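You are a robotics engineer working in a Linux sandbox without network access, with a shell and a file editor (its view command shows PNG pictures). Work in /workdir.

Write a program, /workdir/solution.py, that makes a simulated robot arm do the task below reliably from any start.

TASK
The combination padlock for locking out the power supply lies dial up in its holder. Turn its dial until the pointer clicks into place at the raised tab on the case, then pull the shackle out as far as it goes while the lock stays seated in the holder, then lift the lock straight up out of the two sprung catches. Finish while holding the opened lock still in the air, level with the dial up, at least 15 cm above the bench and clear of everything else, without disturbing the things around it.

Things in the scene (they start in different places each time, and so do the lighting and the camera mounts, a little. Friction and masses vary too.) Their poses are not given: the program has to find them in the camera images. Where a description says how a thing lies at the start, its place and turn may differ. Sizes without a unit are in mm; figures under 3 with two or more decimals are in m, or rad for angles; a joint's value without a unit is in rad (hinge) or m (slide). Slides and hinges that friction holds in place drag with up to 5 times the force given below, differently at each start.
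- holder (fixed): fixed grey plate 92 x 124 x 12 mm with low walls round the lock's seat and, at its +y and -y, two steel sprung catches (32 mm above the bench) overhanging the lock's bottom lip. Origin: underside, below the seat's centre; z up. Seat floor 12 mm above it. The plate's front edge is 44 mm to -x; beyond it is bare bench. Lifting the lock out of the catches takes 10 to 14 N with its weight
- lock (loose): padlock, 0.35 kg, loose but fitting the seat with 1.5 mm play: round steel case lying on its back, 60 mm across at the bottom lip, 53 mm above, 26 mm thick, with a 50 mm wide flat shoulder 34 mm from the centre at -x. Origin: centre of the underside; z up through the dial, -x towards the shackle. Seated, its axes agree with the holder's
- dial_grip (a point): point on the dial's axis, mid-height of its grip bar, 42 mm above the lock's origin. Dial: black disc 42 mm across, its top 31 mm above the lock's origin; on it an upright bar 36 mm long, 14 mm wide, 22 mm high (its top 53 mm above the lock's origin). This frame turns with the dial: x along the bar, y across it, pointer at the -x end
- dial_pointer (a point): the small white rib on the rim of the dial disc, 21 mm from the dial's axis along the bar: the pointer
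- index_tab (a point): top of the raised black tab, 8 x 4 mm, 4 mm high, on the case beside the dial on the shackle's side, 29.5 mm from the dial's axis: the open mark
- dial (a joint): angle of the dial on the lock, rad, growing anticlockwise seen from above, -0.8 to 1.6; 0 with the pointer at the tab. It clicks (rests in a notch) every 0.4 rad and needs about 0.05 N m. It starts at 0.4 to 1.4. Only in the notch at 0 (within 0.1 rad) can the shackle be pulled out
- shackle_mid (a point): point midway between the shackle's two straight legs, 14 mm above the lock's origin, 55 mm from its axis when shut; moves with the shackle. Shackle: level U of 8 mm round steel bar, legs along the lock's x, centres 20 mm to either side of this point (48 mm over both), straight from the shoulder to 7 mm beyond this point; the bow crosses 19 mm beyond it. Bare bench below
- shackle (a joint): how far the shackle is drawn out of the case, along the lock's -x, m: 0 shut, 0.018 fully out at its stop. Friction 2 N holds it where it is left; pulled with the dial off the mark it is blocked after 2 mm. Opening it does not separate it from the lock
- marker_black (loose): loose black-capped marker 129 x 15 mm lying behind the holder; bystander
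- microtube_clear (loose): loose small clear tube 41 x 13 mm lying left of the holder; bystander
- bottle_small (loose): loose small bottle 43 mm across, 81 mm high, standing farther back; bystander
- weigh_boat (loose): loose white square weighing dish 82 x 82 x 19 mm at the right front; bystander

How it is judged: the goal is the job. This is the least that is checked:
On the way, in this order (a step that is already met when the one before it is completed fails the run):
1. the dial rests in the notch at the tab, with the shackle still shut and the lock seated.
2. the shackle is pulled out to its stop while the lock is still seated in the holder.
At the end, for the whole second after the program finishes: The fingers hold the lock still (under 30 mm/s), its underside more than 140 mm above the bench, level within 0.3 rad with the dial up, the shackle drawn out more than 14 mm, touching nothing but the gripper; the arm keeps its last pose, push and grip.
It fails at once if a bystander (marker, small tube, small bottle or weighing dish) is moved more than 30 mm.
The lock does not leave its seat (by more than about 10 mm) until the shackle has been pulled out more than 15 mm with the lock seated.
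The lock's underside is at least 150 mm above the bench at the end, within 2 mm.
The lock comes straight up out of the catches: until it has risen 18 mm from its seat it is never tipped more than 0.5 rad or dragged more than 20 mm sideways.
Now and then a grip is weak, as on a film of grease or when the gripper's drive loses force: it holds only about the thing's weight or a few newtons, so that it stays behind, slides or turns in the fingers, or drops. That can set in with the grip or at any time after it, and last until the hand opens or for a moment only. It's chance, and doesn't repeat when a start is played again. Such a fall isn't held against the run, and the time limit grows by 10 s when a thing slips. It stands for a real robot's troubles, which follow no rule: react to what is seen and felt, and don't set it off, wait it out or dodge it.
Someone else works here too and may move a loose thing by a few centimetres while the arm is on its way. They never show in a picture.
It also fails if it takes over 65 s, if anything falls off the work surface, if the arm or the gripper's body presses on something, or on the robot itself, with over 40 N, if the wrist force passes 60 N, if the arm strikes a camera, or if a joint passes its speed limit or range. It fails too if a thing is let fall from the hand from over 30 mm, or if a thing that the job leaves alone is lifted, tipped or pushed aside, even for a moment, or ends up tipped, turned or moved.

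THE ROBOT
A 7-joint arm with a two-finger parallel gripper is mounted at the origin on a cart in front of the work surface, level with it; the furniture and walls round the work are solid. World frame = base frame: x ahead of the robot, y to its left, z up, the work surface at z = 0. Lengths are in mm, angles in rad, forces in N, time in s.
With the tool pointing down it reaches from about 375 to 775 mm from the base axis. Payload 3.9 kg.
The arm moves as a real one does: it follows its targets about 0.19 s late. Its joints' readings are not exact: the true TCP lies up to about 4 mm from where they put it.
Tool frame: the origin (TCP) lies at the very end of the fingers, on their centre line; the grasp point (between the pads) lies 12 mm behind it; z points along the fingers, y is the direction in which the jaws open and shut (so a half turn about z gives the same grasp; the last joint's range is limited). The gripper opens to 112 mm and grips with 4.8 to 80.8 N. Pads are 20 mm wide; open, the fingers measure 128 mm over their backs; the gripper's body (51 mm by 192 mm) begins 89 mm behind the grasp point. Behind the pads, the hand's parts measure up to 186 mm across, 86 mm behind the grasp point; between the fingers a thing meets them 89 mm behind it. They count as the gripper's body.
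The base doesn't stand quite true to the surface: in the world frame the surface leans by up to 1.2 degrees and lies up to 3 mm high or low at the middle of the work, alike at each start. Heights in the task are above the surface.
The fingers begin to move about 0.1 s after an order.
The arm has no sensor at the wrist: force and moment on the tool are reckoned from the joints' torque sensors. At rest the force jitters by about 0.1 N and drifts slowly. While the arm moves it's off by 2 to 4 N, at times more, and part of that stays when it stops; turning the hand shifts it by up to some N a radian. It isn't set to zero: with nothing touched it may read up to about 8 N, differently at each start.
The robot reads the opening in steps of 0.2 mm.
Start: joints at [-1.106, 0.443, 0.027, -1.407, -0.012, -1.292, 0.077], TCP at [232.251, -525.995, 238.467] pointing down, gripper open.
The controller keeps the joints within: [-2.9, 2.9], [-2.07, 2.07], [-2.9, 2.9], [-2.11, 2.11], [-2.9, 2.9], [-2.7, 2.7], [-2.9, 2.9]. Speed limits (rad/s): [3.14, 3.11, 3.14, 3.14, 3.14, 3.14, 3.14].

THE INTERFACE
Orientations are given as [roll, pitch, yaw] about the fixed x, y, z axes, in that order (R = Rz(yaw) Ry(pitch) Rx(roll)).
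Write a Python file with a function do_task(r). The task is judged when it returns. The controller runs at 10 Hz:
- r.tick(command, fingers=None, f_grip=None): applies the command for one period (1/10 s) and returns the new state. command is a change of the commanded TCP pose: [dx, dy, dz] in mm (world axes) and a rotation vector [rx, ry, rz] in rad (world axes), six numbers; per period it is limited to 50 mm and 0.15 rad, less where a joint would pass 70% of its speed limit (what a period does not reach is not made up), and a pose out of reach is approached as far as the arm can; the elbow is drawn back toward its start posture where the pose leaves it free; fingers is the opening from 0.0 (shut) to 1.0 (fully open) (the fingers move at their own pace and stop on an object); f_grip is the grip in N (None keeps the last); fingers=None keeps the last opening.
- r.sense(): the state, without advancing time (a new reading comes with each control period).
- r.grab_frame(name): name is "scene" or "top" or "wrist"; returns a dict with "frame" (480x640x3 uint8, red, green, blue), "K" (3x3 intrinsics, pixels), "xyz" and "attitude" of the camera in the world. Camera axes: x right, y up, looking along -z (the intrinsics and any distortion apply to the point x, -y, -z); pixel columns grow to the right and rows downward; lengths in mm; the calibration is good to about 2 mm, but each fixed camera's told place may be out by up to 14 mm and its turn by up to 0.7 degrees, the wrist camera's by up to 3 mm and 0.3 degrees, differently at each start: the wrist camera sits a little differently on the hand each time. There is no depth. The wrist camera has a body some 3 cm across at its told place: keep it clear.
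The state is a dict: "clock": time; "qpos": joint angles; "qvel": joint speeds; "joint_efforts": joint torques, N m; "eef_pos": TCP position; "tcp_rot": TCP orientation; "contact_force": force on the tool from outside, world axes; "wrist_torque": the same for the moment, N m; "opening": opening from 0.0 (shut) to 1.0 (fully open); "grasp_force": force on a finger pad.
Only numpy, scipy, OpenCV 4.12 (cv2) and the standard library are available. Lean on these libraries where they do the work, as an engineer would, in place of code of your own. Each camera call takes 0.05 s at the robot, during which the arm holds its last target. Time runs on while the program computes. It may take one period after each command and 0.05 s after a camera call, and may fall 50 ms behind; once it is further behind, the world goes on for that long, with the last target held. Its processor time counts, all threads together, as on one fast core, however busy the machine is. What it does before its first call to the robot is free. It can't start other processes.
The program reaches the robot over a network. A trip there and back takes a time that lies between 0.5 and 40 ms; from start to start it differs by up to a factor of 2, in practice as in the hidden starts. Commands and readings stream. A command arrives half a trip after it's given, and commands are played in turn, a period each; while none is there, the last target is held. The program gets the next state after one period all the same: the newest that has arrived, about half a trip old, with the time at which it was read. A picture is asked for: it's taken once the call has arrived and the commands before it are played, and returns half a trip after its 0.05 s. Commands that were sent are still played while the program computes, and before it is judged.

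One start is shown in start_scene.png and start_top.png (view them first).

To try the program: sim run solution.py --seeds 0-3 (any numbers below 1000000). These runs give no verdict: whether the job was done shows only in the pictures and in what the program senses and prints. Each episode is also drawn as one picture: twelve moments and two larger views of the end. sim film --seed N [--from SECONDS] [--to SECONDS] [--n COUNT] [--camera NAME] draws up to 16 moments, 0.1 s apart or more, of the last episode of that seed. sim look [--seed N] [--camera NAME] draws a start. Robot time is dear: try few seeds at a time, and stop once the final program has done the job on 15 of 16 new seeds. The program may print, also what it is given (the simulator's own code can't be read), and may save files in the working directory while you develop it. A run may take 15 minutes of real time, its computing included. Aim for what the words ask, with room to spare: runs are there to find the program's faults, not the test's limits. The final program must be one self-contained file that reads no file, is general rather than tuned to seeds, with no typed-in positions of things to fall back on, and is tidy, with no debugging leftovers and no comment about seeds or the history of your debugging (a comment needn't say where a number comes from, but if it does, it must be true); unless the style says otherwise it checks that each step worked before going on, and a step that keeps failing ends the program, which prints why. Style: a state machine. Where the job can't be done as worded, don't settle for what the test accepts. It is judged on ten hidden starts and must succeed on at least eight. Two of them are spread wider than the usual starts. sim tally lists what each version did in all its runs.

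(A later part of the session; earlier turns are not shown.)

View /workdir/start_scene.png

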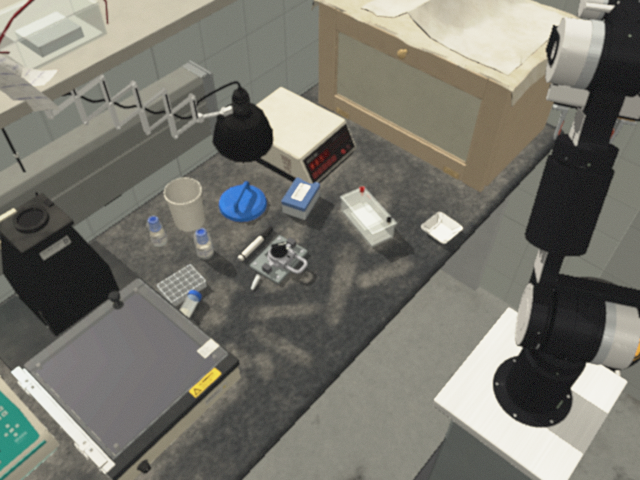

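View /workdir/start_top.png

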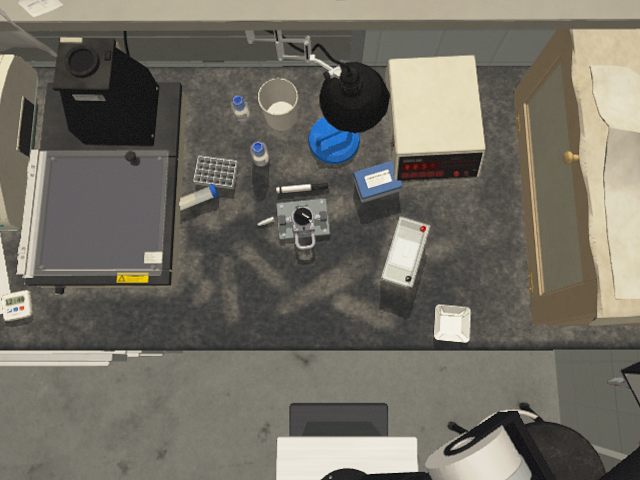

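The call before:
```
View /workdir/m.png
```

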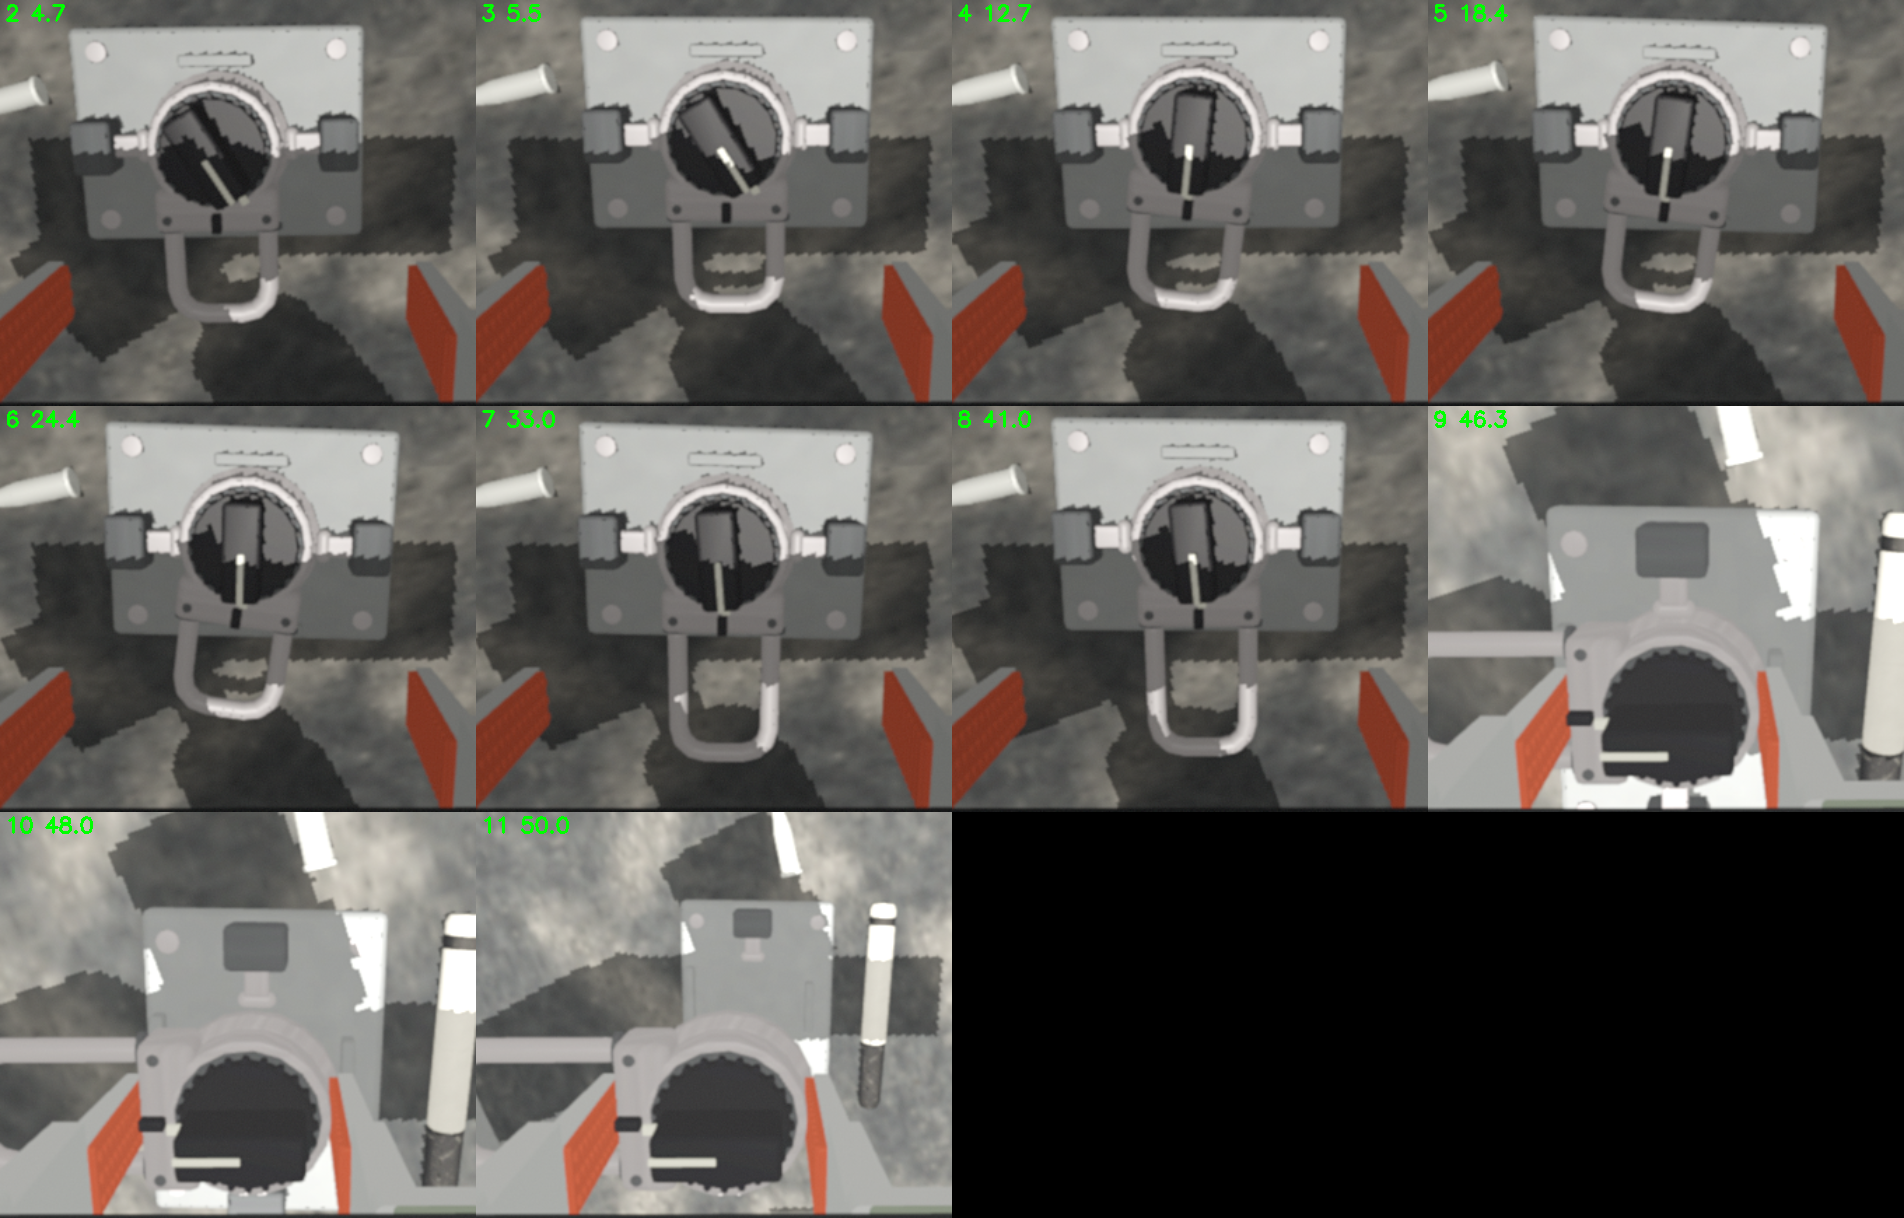

